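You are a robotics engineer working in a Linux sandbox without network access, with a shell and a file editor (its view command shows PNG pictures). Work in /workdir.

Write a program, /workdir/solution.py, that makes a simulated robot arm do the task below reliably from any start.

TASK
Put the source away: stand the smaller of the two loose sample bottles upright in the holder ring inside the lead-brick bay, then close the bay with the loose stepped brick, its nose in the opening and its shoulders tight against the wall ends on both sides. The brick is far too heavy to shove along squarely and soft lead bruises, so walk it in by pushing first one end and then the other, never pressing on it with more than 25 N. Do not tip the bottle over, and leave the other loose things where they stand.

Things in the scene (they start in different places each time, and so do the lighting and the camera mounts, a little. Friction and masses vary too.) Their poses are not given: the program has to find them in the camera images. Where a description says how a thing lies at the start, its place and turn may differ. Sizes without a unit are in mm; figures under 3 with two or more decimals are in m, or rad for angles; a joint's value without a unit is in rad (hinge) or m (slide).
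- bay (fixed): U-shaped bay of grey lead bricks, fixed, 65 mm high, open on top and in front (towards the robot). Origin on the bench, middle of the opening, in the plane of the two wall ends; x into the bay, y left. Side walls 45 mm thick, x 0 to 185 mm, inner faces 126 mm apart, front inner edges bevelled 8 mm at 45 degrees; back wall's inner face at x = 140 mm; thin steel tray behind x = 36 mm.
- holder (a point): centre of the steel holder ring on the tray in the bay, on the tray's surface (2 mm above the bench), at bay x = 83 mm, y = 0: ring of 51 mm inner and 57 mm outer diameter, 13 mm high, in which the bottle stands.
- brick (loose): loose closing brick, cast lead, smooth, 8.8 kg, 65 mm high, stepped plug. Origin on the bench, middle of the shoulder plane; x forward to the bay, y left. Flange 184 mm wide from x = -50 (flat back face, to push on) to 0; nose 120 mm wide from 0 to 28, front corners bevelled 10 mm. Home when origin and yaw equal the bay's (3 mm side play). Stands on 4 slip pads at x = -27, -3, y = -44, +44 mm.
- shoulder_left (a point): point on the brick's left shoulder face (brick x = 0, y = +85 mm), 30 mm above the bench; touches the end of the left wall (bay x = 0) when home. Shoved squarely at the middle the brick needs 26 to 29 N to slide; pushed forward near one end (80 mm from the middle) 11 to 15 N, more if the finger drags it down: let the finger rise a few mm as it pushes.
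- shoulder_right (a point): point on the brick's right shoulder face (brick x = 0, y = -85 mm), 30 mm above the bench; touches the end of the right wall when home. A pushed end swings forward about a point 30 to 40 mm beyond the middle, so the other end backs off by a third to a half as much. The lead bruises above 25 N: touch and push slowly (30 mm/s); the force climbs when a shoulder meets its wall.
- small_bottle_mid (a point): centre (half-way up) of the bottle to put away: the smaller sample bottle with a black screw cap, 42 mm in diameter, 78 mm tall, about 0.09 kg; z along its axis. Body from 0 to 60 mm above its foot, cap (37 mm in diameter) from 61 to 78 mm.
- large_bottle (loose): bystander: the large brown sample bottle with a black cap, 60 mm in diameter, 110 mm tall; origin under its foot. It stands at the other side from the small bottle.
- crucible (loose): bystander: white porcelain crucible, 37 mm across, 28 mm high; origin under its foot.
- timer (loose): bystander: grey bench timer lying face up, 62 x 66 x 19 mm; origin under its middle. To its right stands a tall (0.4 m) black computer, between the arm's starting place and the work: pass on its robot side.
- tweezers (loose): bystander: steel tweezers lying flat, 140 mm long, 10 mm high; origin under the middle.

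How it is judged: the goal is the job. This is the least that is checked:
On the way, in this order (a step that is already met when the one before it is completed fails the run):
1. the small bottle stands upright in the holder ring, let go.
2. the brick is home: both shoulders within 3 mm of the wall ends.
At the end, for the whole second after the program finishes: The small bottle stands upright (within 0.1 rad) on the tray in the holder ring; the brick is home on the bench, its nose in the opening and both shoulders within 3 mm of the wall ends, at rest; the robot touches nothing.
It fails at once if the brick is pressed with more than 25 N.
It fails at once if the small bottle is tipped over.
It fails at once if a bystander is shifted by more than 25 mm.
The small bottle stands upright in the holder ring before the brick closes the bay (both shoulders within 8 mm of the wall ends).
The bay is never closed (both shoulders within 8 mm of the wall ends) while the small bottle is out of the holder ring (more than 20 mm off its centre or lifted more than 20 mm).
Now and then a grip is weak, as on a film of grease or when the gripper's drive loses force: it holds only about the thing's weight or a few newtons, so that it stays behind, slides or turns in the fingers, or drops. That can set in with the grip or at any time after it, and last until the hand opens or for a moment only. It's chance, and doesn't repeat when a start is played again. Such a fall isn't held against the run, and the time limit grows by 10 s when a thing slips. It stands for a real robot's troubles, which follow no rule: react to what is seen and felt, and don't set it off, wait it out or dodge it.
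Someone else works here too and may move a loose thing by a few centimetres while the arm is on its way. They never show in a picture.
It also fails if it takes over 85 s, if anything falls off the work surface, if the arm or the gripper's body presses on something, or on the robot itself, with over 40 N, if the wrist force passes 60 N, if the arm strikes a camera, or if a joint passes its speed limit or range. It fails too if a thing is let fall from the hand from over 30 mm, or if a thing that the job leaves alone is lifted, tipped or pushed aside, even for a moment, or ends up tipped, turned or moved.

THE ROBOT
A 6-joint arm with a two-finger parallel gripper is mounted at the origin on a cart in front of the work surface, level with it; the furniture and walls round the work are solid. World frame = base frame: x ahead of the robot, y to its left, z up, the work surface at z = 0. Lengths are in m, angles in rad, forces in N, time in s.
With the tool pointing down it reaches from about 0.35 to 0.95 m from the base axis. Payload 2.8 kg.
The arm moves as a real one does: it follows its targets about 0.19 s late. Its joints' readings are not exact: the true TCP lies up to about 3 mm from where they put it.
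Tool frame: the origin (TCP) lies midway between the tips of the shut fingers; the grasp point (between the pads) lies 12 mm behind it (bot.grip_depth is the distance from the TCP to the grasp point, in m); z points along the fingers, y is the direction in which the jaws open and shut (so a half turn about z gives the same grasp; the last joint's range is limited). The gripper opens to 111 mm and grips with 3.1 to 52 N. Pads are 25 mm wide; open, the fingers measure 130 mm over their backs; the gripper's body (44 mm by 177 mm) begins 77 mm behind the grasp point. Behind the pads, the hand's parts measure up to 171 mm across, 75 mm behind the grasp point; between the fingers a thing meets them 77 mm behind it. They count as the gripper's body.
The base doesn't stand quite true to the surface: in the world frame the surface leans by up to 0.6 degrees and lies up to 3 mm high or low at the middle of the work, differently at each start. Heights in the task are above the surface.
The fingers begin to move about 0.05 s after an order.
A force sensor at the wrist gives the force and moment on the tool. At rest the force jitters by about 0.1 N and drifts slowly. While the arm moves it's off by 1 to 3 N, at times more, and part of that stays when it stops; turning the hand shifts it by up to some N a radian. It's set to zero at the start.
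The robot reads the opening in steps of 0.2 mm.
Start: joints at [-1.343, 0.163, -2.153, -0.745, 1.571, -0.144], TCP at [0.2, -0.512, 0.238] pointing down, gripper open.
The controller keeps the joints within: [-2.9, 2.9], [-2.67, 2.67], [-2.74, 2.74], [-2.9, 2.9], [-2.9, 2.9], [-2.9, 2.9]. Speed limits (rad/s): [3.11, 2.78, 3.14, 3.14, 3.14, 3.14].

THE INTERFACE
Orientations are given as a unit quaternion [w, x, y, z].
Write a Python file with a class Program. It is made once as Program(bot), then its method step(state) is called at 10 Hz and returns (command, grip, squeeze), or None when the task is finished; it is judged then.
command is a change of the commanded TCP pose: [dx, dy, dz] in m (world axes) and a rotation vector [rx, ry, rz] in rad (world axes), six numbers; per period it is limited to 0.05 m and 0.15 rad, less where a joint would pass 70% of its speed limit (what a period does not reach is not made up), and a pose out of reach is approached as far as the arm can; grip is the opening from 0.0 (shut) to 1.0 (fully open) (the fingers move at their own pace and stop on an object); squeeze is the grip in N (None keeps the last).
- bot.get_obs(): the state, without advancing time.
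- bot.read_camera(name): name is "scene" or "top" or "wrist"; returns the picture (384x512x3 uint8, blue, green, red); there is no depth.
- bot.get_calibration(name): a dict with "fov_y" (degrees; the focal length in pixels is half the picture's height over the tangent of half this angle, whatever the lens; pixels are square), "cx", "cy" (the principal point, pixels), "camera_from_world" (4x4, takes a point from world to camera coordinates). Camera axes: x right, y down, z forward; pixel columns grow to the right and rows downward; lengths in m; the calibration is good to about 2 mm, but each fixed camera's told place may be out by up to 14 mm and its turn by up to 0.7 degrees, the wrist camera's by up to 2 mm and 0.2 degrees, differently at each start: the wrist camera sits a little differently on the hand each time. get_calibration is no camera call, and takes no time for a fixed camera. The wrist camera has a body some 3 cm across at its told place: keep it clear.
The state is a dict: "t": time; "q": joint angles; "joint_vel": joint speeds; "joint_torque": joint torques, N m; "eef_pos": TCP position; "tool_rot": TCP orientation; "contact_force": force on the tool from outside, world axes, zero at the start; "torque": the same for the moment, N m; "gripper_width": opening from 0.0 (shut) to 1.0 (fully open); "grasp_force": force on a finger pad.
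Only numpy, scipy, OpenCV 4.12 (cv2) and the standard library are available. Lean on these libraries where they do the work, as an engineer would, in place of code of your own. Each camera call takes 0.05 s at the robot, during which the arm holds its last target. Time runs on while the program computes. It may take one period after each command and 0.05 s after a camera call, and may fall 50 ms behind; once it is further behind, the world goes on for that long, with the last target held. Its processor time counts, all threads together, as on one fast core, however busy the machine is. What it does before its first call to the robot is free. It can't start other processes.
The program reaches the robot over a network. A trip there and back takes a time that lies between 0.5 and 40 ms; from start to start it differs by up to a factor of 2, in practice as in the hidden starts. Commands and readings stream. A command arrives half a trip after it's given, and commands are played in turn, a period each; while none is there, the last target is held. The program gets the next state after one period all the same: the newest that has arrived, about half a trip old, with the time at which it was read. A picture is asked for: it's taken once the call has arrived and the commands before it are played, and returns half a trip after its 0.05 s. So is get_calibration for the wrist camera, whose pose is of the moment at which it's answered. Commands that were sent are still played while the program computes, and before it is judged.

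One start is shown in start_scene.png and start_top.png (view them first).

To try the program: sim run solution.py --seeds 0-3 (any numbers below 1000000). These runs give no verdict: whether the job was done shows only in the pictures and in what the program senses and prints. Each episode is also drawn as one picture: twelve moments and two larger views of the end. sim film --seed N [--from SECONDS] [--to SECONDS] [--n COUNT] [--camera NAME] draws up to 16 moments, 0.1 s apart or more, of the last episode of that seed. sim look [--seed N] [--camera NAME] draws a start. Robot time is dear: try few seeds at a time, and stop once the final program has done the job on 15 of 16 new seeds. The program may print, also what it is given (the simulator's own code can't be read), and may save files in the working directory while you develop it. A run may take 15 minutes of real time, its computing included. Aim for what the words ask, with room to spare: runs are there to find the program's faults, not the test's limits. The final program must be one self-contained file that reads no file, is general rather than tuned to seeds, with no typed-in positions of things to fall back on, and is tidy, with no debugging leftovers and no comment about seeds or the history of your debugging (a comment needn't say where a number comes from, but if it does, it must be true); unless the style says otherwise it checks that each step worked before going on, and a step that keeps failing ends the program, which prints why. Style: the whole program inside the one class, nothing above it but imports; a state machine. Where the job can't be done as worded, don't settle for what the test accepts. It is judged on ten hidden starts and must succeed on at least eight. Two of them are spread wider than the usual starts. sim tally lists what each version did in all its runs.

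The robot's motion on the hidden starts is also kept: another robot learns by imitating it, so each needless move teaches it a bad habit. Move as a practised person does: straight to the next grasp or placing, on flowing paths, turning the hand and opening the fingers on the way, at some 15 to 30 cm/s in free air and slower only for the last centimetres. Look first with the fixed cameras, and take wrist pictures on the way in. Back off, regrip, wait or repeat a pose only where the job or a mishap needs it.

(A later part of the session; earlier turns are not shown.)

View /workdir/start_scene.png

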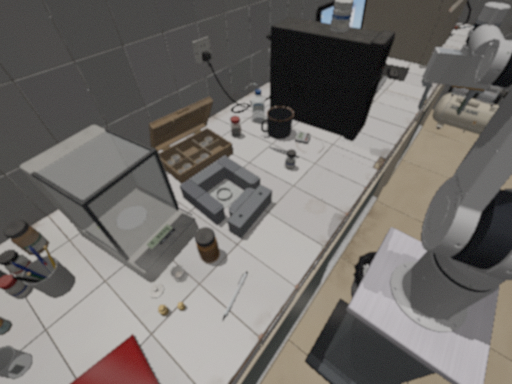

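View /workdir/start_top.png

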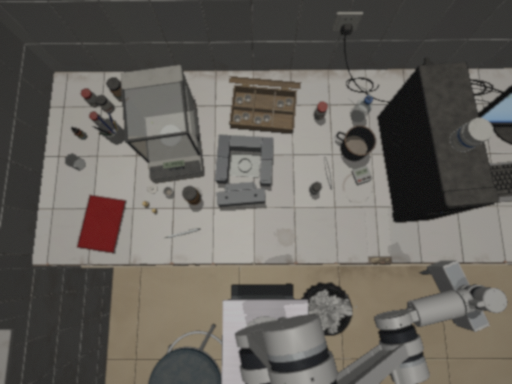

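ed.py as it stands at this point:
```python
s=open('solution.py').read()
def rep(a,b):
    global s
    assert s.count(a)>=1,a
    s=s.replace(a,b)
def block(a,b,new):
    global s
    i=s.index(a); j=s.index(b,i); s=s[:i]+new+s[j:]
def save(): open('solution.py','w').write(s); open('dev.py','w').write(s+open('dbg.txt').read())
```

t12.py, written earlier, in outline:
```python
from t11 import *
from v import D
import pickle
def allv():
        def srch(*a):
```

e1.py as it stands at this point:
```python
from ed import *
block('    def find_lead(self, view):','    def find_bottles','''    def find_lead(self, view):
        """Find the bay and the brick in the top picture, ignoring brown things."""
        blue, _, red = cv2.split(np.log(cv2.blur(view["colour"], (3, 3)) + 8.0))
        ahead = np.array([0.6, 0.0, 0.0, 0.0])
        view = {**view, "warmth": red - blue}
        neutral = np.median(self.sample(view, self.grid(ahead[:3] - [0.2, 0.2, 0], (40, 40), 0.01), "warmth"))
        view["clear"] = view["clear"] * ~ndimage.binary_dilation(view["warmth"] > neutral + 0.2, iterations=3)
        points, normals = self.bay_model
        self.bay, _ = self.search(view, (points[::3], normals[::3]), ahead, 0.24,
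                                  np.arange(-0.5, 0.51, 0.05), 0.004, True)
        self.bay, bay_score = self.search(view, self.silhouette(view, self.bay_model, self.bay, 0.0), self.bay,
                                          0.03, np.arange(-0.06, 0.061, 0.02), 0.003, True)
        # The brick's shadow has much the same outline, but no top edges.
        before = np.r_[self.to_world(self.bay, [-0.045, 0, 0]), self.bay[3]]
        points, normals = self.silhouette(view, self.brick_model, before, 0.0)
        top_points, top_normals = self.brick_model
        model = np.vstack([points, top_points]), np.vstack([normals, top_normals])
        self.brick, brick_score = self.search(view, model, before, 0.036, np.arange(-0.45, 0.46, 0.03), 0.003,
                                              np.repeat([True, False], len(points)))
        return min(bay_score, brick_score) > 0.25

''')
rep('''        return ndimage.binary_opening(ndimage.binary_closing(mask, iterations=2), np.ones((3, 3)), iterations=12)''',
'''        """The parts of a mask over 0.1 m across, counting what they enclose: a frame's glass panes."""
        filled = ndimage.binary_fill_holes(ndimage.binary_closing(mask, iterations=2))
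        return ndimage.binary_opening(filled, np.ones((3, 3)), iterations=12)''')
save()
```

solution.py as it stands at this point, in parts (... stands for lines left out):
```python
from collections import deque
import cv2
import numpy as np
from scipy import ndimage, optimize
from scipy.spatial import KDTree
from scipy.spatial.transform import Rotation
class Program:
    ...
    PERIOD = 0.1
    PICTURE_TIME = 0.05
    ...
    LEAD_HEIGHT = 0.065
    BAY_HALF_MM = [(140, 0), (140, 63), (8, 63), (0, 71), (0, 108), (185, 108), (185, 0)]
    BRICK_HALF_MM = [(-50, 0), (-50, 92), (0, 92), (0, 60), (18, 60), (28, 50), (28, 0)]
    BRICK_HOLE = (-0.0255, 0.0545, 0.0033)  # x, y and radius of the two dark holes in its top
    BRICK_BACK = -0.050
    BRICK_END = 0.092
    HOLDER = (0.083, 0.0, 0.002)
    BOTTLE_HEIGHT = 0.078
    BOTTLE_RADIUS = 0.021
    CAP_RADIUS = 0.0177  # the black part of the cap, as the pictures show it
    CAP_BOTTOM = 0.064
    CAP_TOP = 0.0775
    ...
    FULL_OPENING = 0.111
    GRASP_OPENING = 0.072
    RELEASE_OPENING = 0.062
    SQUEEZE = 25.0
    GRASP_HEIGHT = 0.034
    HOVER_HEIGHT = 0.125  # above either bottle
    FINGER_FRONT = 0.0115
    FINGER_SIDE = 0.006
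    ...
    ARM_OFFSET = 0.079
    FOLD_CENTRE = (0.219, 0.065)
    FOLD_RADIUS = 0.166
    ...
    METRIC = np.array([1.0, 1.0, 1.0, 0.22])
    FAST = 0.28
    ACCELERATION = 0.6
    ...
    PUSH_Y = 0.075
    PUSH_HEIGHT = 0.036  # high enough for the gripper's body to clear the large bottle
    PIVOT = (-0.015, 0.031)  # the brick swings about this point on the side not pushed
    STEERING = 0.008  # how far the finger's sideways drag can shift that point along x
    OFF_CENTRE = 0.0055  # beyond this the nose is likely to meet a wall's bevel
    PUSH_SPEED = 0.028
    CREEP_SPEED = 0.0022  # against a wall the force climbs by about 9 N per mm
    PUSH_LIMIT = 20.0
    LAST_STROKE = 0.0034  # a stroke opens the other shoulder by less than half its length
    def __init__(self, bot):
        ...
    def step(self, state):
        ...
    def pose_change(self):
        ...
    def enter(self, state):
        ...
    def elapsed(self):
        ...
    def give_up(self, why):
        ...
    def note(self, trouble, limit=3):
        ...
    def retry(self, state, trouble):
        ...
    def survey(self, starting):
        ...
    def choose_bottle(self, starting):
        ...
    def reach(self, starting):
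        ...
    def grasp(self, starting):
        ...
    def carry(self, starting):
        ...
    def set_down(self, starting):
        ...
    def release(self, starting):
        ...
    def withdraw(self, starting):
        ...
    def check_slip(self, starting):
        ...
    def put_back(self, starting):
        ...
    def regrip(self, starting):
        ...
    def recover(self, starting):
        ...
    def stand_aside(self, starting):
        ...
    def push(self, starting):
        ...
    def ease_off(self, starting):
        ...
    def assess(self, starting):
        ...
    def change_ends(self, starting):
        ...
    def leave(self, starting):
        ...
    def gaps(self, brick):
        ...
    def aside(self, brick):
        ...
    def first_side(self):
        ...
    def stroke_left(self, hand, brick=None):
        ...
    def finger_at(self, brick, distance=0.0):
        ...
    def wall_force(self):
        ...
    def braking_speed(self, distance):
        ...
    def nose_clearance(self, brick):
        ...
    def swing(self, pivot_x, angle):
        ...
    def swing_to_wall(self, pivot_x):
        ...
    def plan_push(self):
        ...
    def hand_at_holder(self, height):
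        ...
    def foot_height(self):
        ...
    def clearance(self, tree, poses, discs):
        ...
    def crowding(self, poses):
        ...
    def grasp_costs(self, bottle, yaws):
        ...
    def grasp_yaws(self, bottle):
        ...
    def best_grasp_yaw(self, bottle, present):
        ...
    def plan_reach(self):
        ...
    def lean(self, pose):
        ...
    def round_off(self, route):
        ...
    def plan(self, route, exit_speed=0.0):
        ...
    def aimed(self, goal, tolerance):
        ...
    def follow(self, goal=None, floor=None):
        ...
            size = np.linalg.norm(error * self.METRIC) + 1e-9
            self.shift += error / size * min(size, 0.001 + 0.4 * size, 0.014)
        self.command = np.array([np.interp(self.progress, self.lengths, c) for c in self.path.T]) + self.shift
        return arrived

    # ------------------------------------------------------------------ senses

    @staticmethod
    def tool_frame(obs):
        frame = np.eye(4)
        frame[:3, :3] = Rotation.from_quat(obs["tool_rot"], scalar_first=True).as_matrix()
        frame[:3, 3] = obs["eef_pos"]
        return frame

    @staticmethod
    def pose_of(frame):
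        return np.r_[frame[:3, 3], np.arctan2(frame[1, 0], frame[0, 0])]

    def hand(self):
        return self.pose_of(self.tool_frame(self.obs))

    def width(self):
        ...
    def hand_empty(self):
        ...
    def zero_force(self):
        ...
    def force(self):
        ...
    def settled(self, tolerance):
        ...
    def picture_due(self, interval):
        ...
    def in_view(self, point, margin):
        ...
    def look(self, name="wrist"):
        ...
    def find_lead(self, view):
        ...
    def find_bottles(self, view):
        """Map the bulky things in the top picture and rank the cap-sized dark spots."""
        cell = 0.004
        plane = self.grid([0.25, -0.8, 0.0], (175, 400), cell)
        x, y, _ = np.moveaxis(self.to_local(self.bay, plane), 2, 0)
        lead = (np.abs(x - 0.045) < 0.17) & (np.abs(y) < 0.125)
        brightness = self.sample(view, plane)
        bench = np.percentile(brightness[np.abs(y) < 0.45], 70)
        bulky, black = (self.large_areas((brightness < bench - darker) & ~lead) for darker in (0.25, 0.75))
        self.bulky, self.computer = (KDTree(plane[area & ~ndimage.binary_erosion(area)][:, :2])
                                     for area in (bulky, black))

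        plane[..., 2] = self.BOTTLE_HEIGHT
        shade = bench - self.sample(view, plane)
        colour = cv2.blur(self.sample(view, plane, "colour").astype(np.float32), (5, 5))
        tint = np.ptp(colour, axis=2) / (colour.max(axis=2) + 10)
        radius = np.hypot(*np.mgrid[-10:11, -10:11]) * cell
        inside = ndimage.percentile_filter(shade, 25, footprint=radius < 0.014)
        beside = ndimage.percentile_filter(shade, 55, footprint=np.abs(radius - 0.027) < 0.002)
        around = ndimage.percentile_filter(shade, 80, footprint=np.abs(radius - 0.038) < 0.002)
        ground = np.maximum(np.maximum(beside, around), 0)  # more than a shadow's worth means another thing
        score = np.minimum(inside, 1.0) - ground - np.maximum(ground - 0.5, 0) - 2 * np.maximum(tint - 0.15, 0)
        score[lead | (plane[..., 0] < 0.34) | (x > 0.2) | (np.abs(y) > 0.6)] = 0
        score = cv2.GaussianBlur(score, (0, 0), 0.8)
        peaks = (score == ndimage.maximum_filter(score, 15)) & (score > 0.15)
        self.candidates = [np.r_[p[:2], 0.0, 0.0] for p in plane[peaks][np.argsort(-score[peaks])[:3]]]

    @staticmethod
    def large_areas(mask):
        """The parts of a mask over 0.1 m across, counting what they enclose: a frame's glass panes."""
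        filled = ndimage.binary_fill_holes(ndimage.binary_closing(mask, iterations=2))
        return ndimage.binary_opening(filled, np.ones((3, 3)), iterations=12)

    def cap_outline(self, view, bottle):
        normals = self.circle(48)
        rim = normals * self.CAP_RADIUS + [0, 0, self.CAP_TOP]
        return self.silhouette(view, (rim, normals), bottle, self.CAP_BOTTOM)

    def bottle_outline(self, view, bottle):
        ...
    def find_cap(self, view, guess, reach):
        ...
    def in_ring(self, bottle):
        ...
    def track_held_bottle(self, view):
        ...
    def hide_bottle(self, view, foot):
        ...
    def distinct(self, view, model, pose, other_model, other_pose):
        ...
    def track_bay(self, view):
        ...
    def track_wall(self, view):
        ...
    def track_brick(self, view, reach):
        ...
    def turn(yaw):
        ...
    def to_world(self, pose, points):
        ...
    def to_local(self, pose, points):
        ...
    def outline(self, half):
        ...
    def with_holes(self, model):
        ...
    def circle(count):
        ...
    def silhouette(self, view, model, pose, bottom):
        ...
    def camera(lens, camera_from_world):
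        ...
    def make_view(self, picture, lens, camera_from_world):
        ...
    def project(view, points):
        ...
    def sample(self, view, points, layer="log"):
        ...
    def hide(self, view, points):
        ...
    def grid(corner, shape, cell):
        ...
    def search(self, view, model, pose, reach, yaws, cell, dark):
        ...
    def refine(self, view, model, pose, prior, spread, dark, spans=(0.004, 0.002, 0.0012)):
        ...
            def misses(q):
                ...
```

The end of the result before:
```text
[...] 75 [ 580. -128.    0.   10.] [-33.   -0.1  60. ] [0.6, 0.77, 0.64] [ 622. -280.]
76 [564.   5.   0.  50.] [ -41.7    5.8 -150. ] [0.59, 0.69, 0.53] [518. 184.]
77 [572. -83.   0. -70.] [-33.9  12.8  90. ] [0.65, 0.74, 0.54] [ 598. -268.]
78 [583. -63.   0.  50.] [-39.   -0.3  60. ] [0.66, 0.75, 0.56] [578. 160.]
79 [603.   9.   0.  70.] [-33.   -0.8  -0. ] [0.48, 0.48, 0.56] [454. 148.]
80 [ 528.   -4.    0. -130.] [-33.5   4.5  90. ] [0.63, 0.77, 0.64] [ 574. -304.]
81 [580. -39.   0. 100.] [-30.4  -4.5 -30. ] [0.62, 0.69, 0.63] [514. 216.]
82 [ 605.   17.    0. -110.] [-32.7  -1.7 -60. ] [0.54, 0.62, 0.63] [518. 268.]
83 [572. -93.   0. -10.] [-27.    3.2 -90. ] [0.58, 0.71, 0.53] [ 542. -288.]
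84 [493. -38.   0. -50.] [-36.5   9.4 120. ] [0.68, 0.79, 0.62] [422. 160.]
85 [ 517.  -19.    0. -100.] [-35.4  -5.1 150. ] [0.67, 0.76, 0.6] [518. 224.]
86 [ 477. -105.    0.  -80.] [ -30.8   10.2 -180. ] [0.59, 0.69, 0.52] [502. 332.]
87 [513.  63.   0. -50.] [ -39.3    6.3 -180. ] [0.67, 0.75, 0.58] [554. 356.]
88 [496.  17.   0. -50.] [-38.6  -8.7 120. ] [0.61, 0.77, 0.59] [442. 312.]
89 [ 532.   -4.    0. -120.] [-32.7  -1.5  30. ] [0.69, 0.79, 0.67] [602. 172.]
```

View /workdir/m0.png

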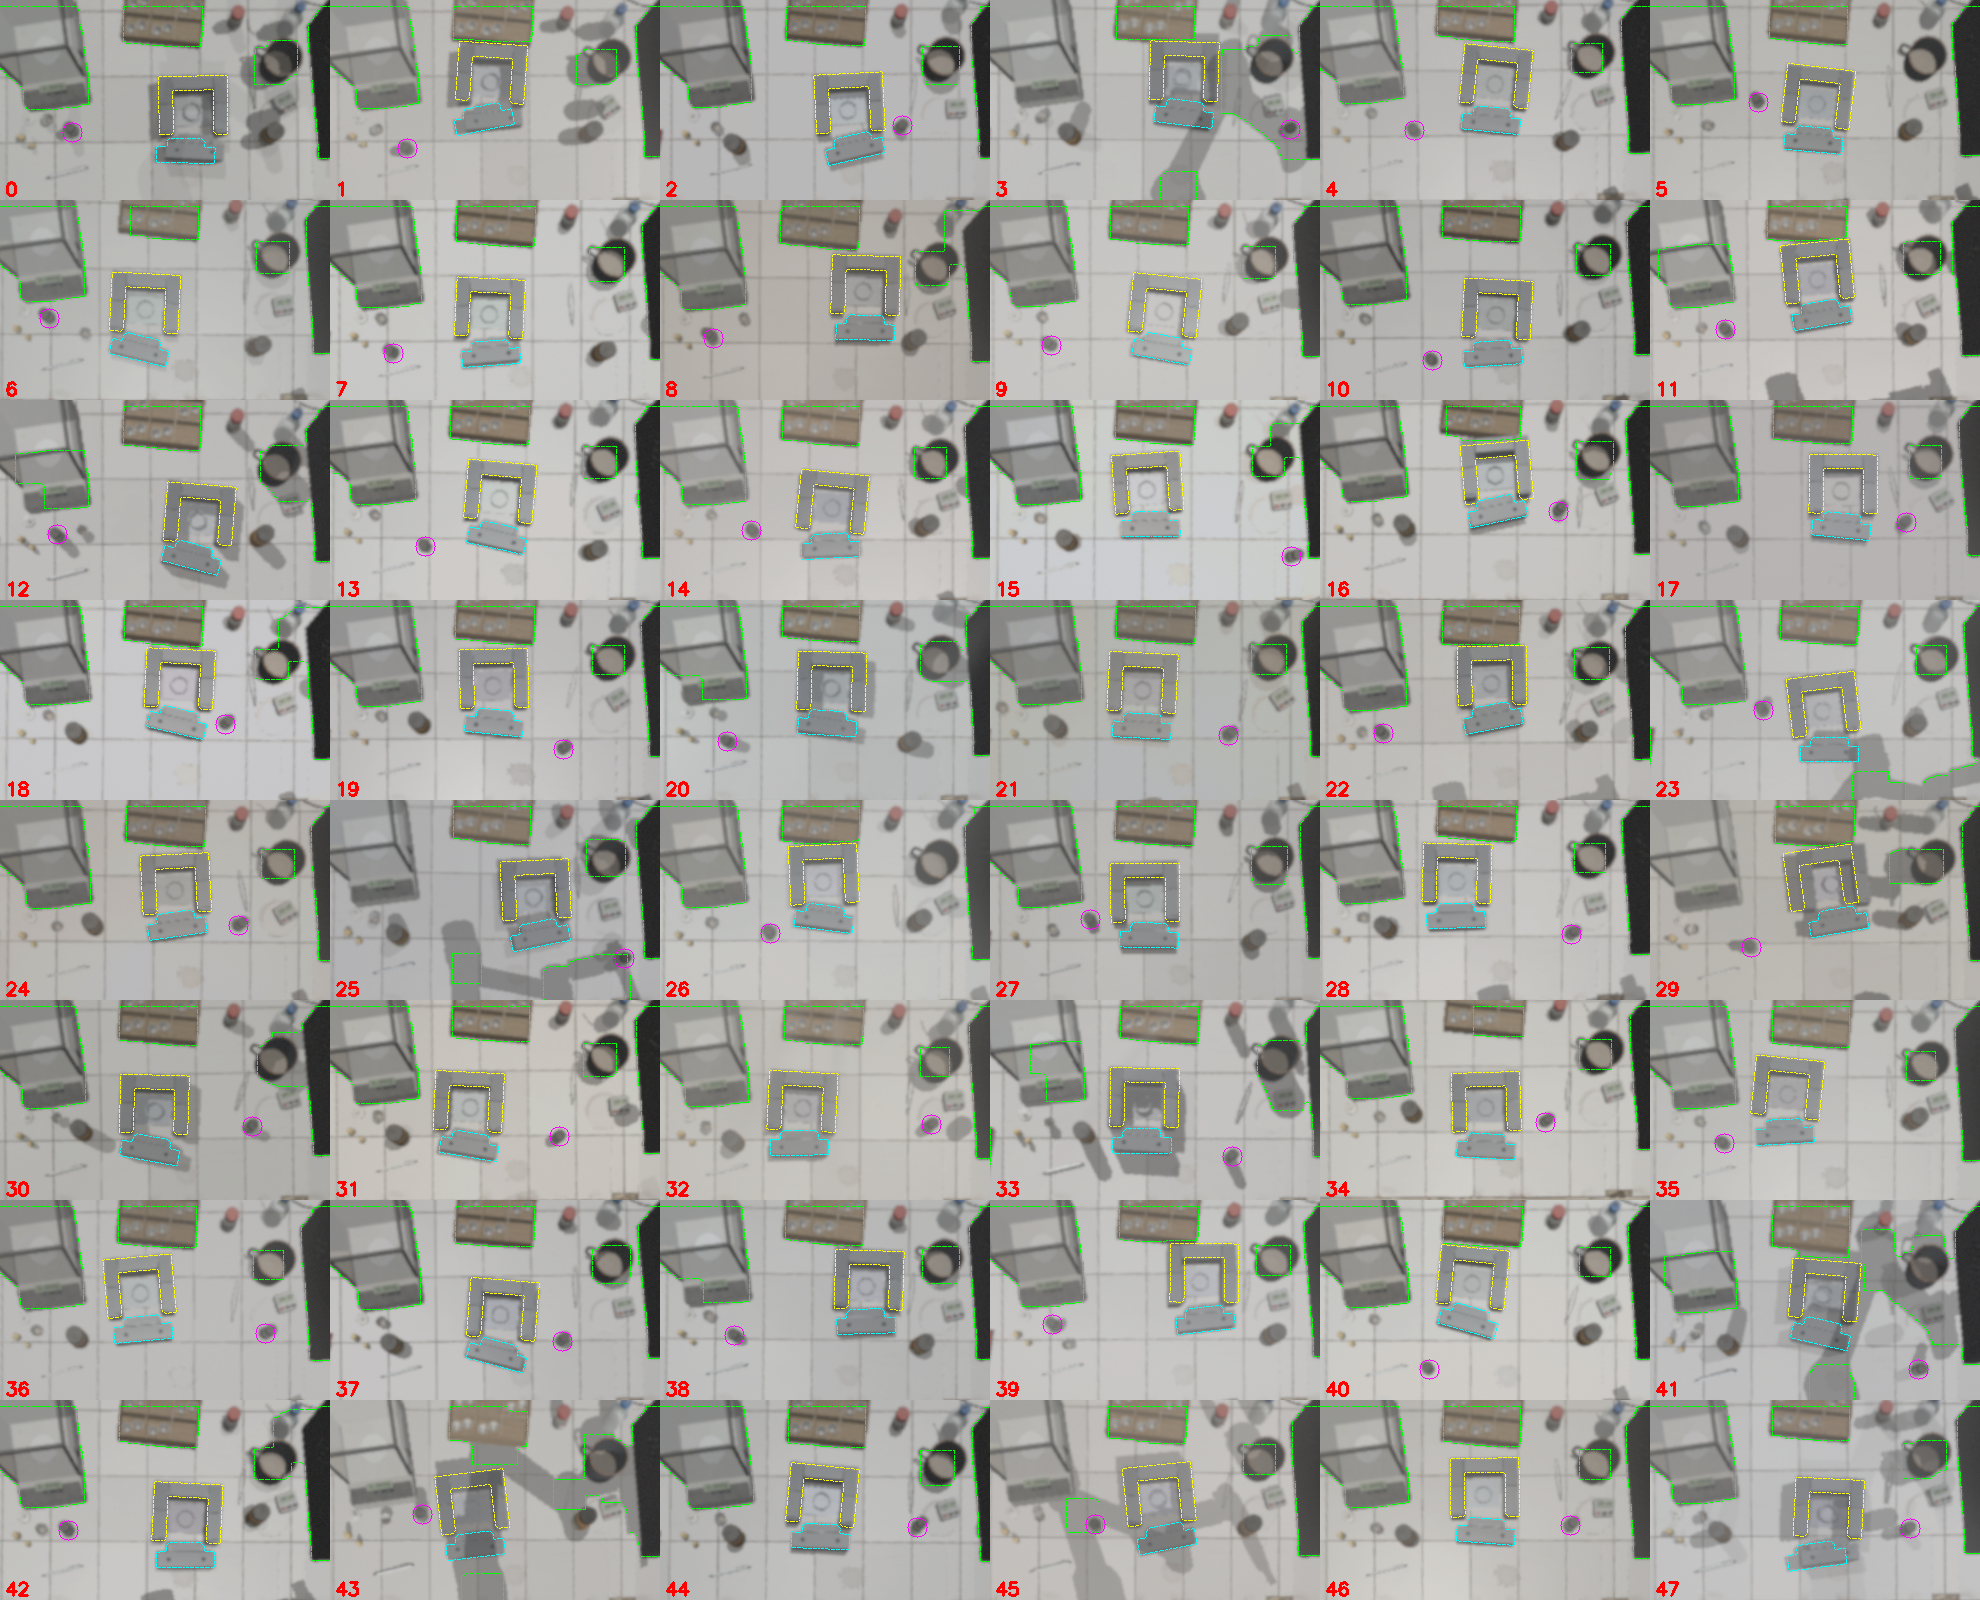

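```bash
cd /workdir && cat > e1.py <<'E'
from ed import *
block("        # The brick's shadow has","        return min(bay_score",'''        before = np.r_[self.to_world(self.bay, [-0.04, 0, 0]), self.bay[3]]
        self.brick, brick_score = self.search(view, self.silhouette(view, self.brick_model, before, 0.0), before,
                                              0.025, np.arange(-0.36, 0.37, 0.03), 0.003, True)
''')
save()
E
python3 e1.py; cat > t13.py <<'E'
from t12 import *
from scipy import ndimage
V=allv(); o=[]
for k in (3,25,29,43,45,12,33,55,60,64,76,77,78,79,20,41):
    v=V[k]; p=prog(); plane=p.grid([0.25,-0.8,0.0],(175,400),0.004); b=p.sample(v,plane)
    bench=np.percentile(b[:,90:310],70)
    im=np.dstack([(b<bench-t)*255 for t in(.15,.25,.4)]).astype('u1')[::-1,::-1]
    o.append(im)
cv2.imwrite('m.png',np.vstack([np.hstack(o[i:i+4]) for i in range(0,len(o),4)]))
E
python3 t13.py
```

View /workdir/m.png

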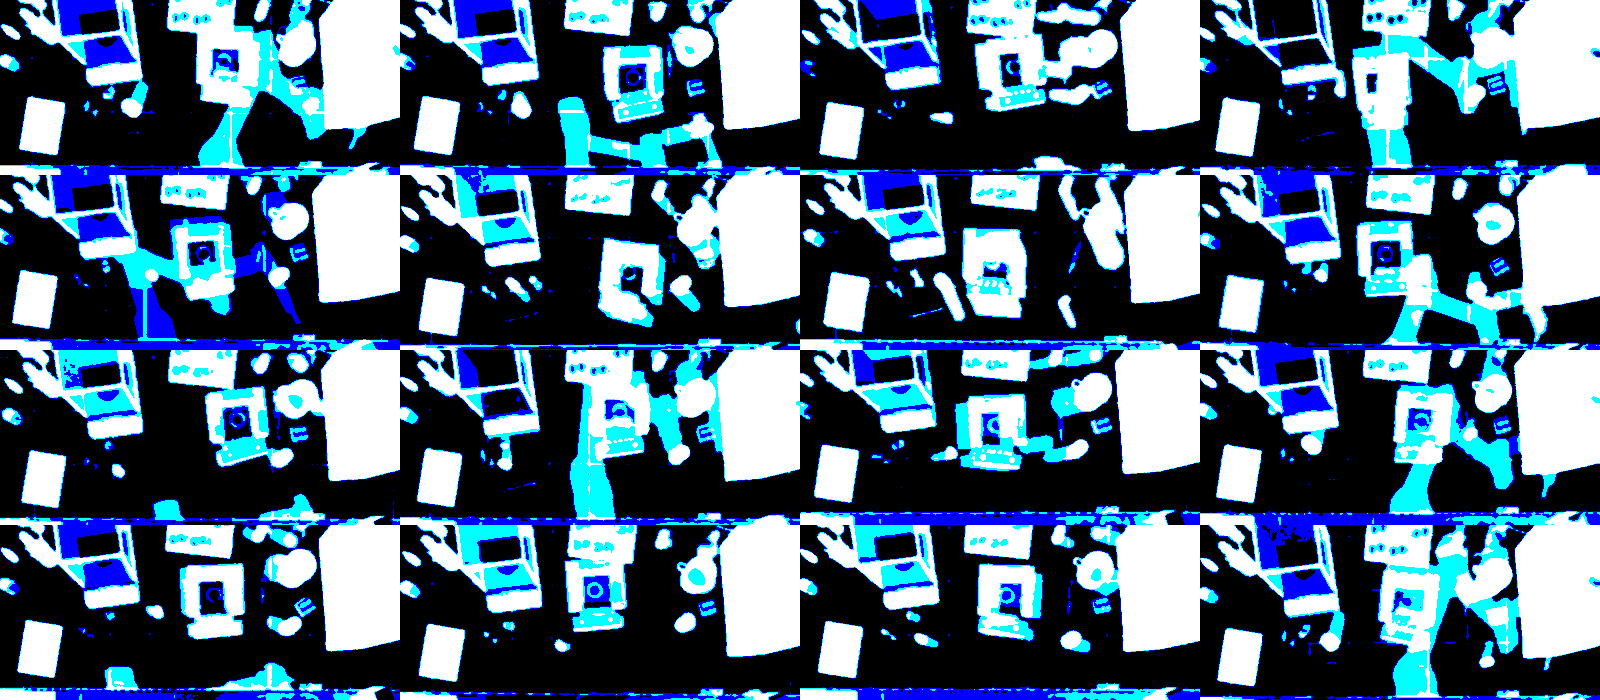

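```bash
cd /workdir && cat > e1.py <<'E'
from ed import *
rep("for darker in (0.25, 0.75)","for darker in (0.37, 0.75)")
rep("ndimage.binary_closing(mask, iterations=2))","ndimage.binary_closing(mask, np.ones((3, 3)), iterations=5))")
save()
E
python3 e1.py; python3 t12.py | awk '{print}' | head -0;  python3 t12.py > o.txt; python3 -c "
import cv2,numpy as np
cv2.imwrite('m.png',cv2.resize(np.vstack([cv2.imread('m0.png'),cv2.imread('m1.png')[:1400]]),None,fx=.75,fy=.75,interpolation=cv2.INTER_AREA))"; cat o.txt | cut -d'[' -f3 | tr '\n' ' '
```

View /workdir/m.png

```text
-33.8  23.9 -30. ]  -38.3  18.2 240. ]  -34.3  -6.3 150. ]  -27.8  -5.6 -60. ]  -34.3   3.6   0. ]  -30.7  -1.9  30. ]   -37.2    3.1 -180. ]  -33.6  -8.7  90. ]  -34.    0.2  30. ]  -30.4  -5.1 -90. ]  -34.5   9.3 120. ]  -30.7   2.1  60. ]   -34.7    9.5 -150. ]   -36.2   -8.7 -150. ]  -33.4  -5.4 150. ]  -28.   -0.8 -30. ]  -20.7  13.3  30. ]  -28.    3.1 -90. ]   -33.9   -2.7 -150. ]   -34.    -0.1 -120. ]  -28.2   6.4 -60. ]  -33.7  -5.7 -30. ]  -31.    2.9 150. ]   -31.4   -4.1 -120. ]  -27.7   5.4  90. ]  -41.9  21.1 240. ]   -27.9    2.4 -180. ]  -34.1  -9.1  30. ]  -30.9  -2.7  60. ]  -29.4  10.6 -30. ]   -34.1    3.2 -150. ]   -27.4  -11.4 -120. ]  -31.2   3.4  30. ]  -34.1   3.1  30. ]  -33.9   2.8 -60. ]  -33.7  -2.4 150. ]  -34.   -0.5  30. ]   -34.3    3.5 -150. ]  -28.2   6.4  30. ]  -33.9  -5.9  90. ]   -30.7   -2.1 -150. ]   -33.8   -2.5 -150. ]  -31.    0.4  90. ]  -30.3   4.9 -30. ]  -33.4  -5.4  30. ]  -31.6  -6.9  90. ]  -34.   -3.1 -90. ]  -37.2   3.1 210. ]   -31.2  -12.2 -150. ]  -34.    0.1  30. ]  -34.   -0.3   0. ]  -30.7   2.1 -90. ]   -34.   -6. -150.]  -30.3  -4.9  30. ]  -31.2  -3.6 120. ]  -37.2  -6.1   0. ]  -33.4   5.4 120. ]   -30.8    5.6 -150. ]  -39.6   6.   60. ]  -30.5   5.3 -90. ]  -30.3   4.9  90. ]  -36.4  -8.8  30. ]  -31.4  12.3  90. ]  -28.4   6.8 -60. ]  -37.   9. 120.]  -34.   -3.1  90. ]   -31.1   -3.3 -120. ]  -39.7   6.  -90. ]  -37.2  -3.2 -60. ]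  -28.2   3.8 -30. ]  -31.1  -9.1 120. ]  -31.2  -3.4  90. ]  -30.7   5.5 -90. ]  -36.4   5.7  30. ]  -29.8 -23.5  60. ]  -31.   -3.1  60. ]   -39.7    6.  -150. ]  -28.7   9.8  60. ]  -34.   -0.3  30. ]  -27.8   2.2  30. ]  -31.9   7.1  90. ]  -31.3  -3.9 -30. ]   -33.7   -2.3 -120. ]  -28.    3.1 -90. ]  -34.5   9.3 120. ]  -33.4  -5.4 150. ]   -34.7    9.5 -150. ]   -37.2    3.1 -180. ]  -33.6  -8.7  90. ]  -30.7  -1.9  30. ]
```

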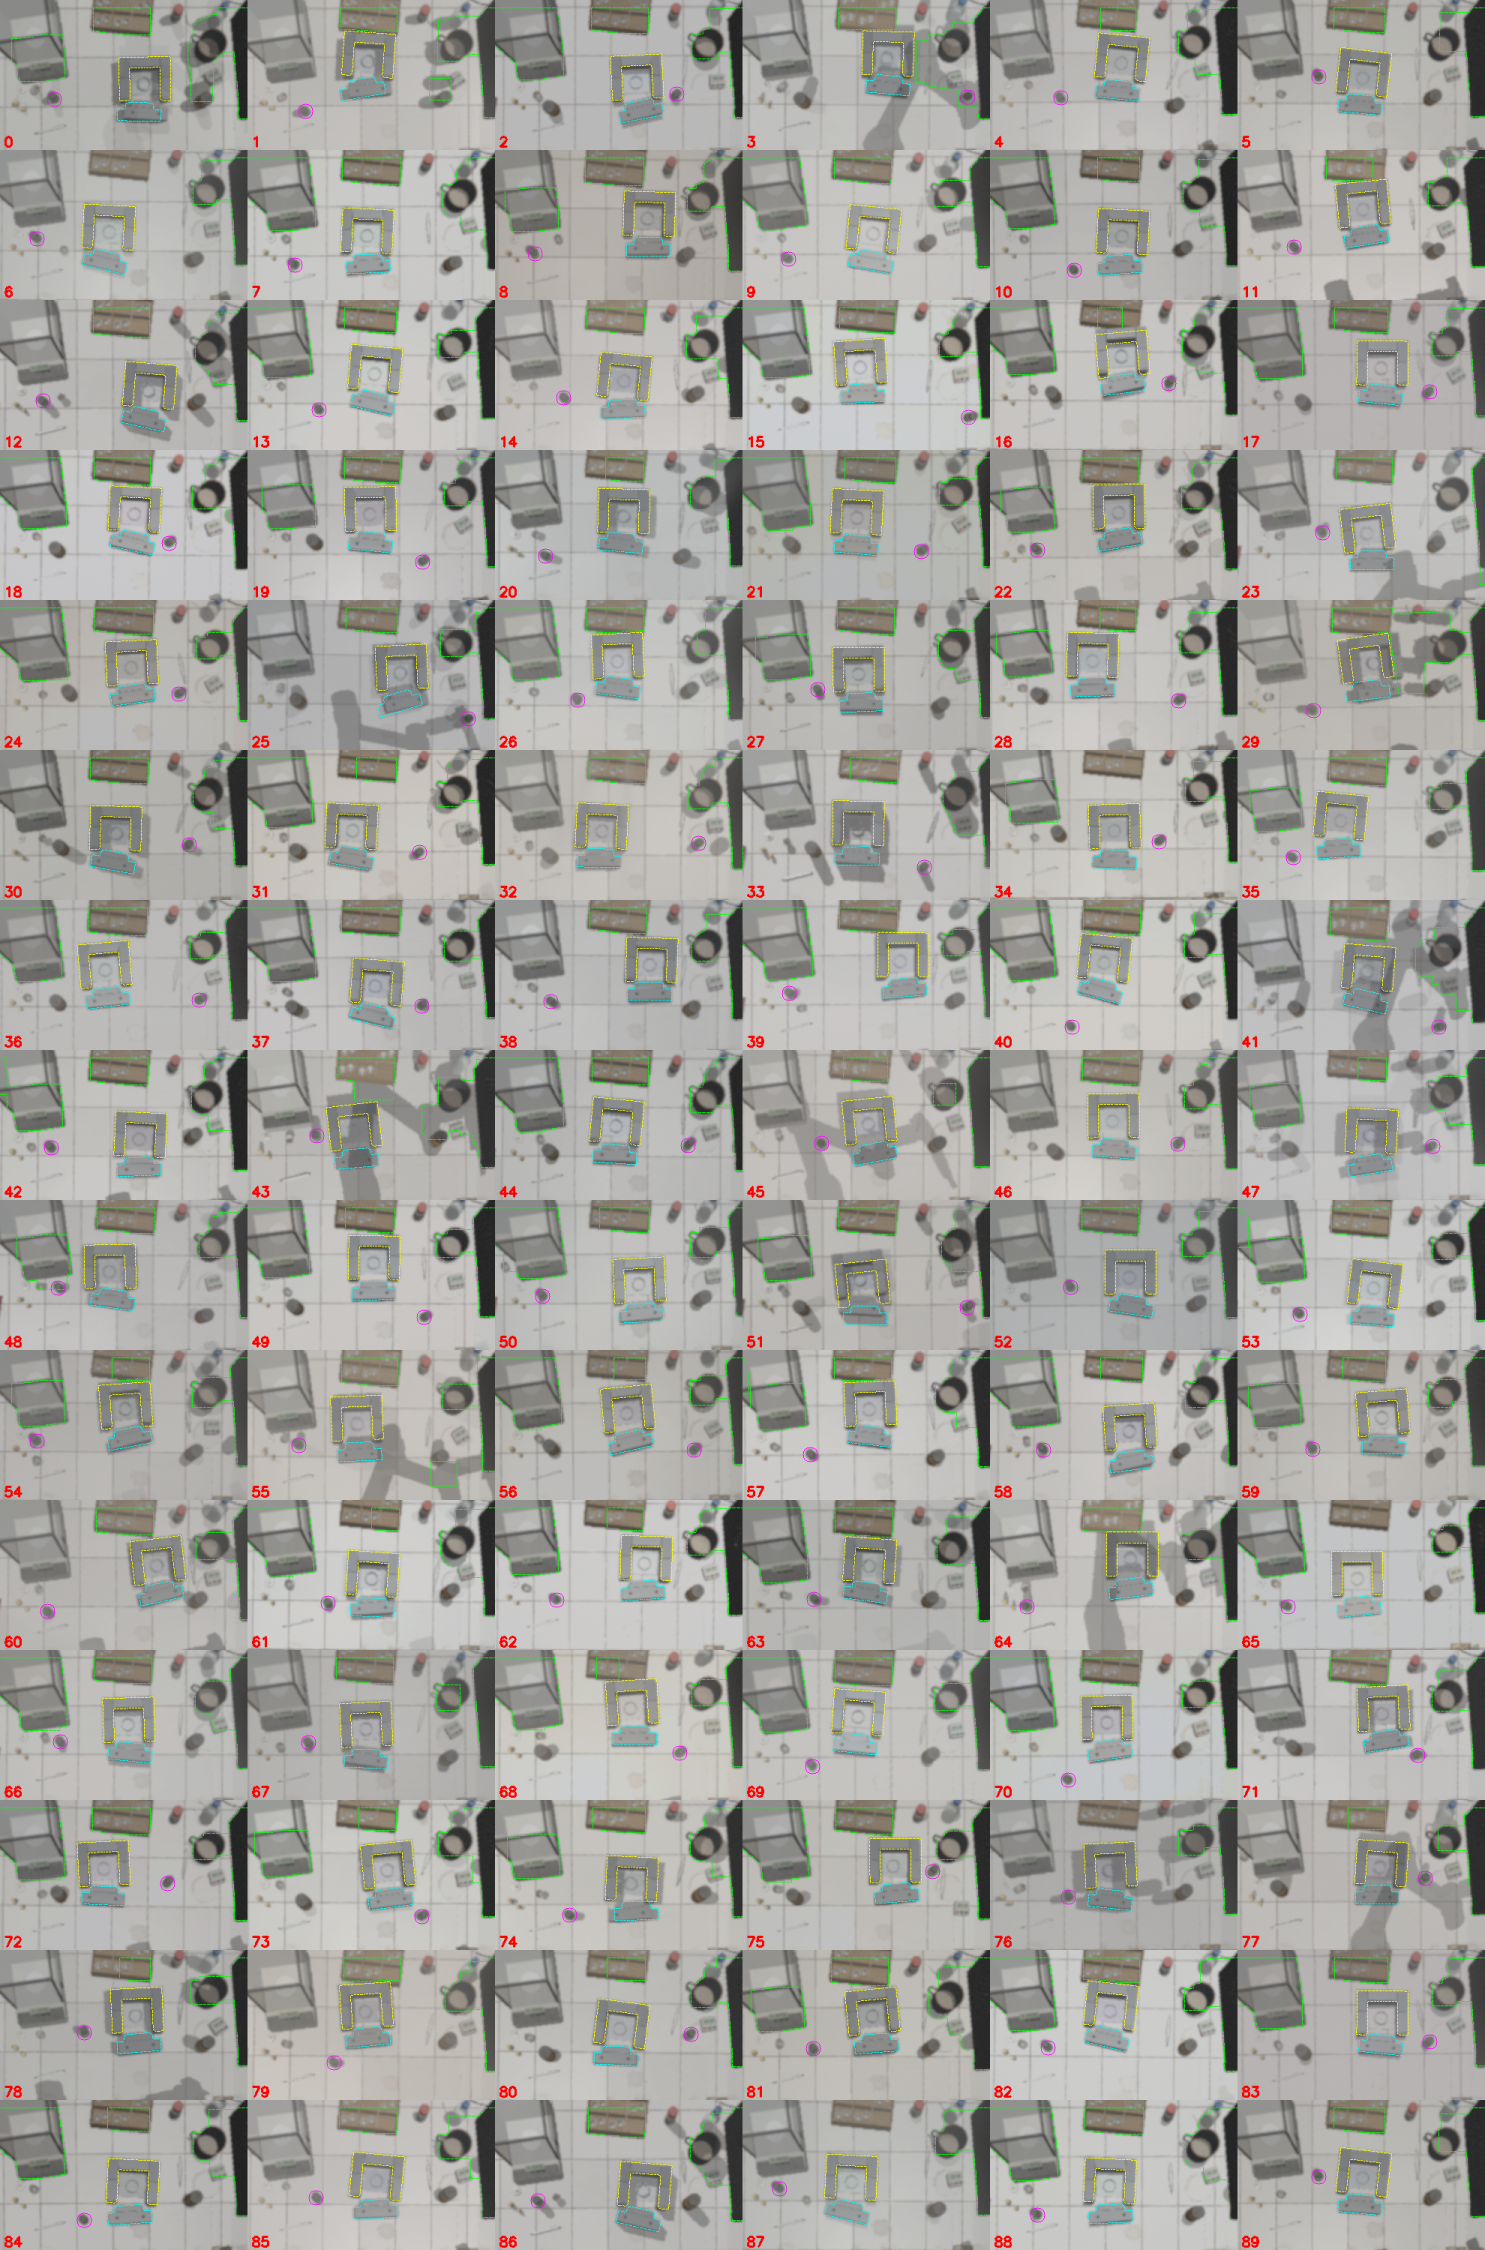

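```bash
cd /workdir && cat > e1.py <<'E'
from ed import *
block("        bulky, black = (self.large","        plane[..., 2] = self.BOTTLE","        dark, black = ((brightness < bench - darker) & ~lead for darker in (0.37, 0.75))\n\n")
block("\n    @staticmethod\n    def large_areas","    def cap_outline",'''        if self.candidates:
            dark &= np.linalg.norm(plane[..., :2] - self.candidates[0][:2], axis=2) > 0.05
        parts, _ = ndimage.label(ndimage.binary_opening(ndimage.binary_closing(dark, iterations=2)))
        bulky = (parts > 0) & (np.bincount(parts.ravel())[parts] * cell ** 2 > 0.011)
        black = ndimage.binary_opening(ndimage.binary_closing(black, iterations=2), np.ones((3, 3)), iterations=12)
        self.bulky = KDTree(plane[::2, ::2][bulky[::2, ::2]][:, :2])
        self.computer = KDTree(plane[black & ~ndimage.binary_erosion(black)][:, :2])

''')
rep("Map the bulky things in the top picture and rank the cap-sized dark spots.","Rank the cap-sized dark spots in the top picture, and map the bulky things and the computer.")
save()
E
python3 e1.py; python3 t12.py > o.txt; python3 -c "
import cv2,numpy as np
cv2.imwrite('m.png',cv2.resize(np.vstack([cv2.imread('m0.png'),cv2.imread('m1.png')[:1400]]),None,fx=.75,fy=.75,interpolation=cv2.INTER_AREA))"
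```

View /workdir/m.png

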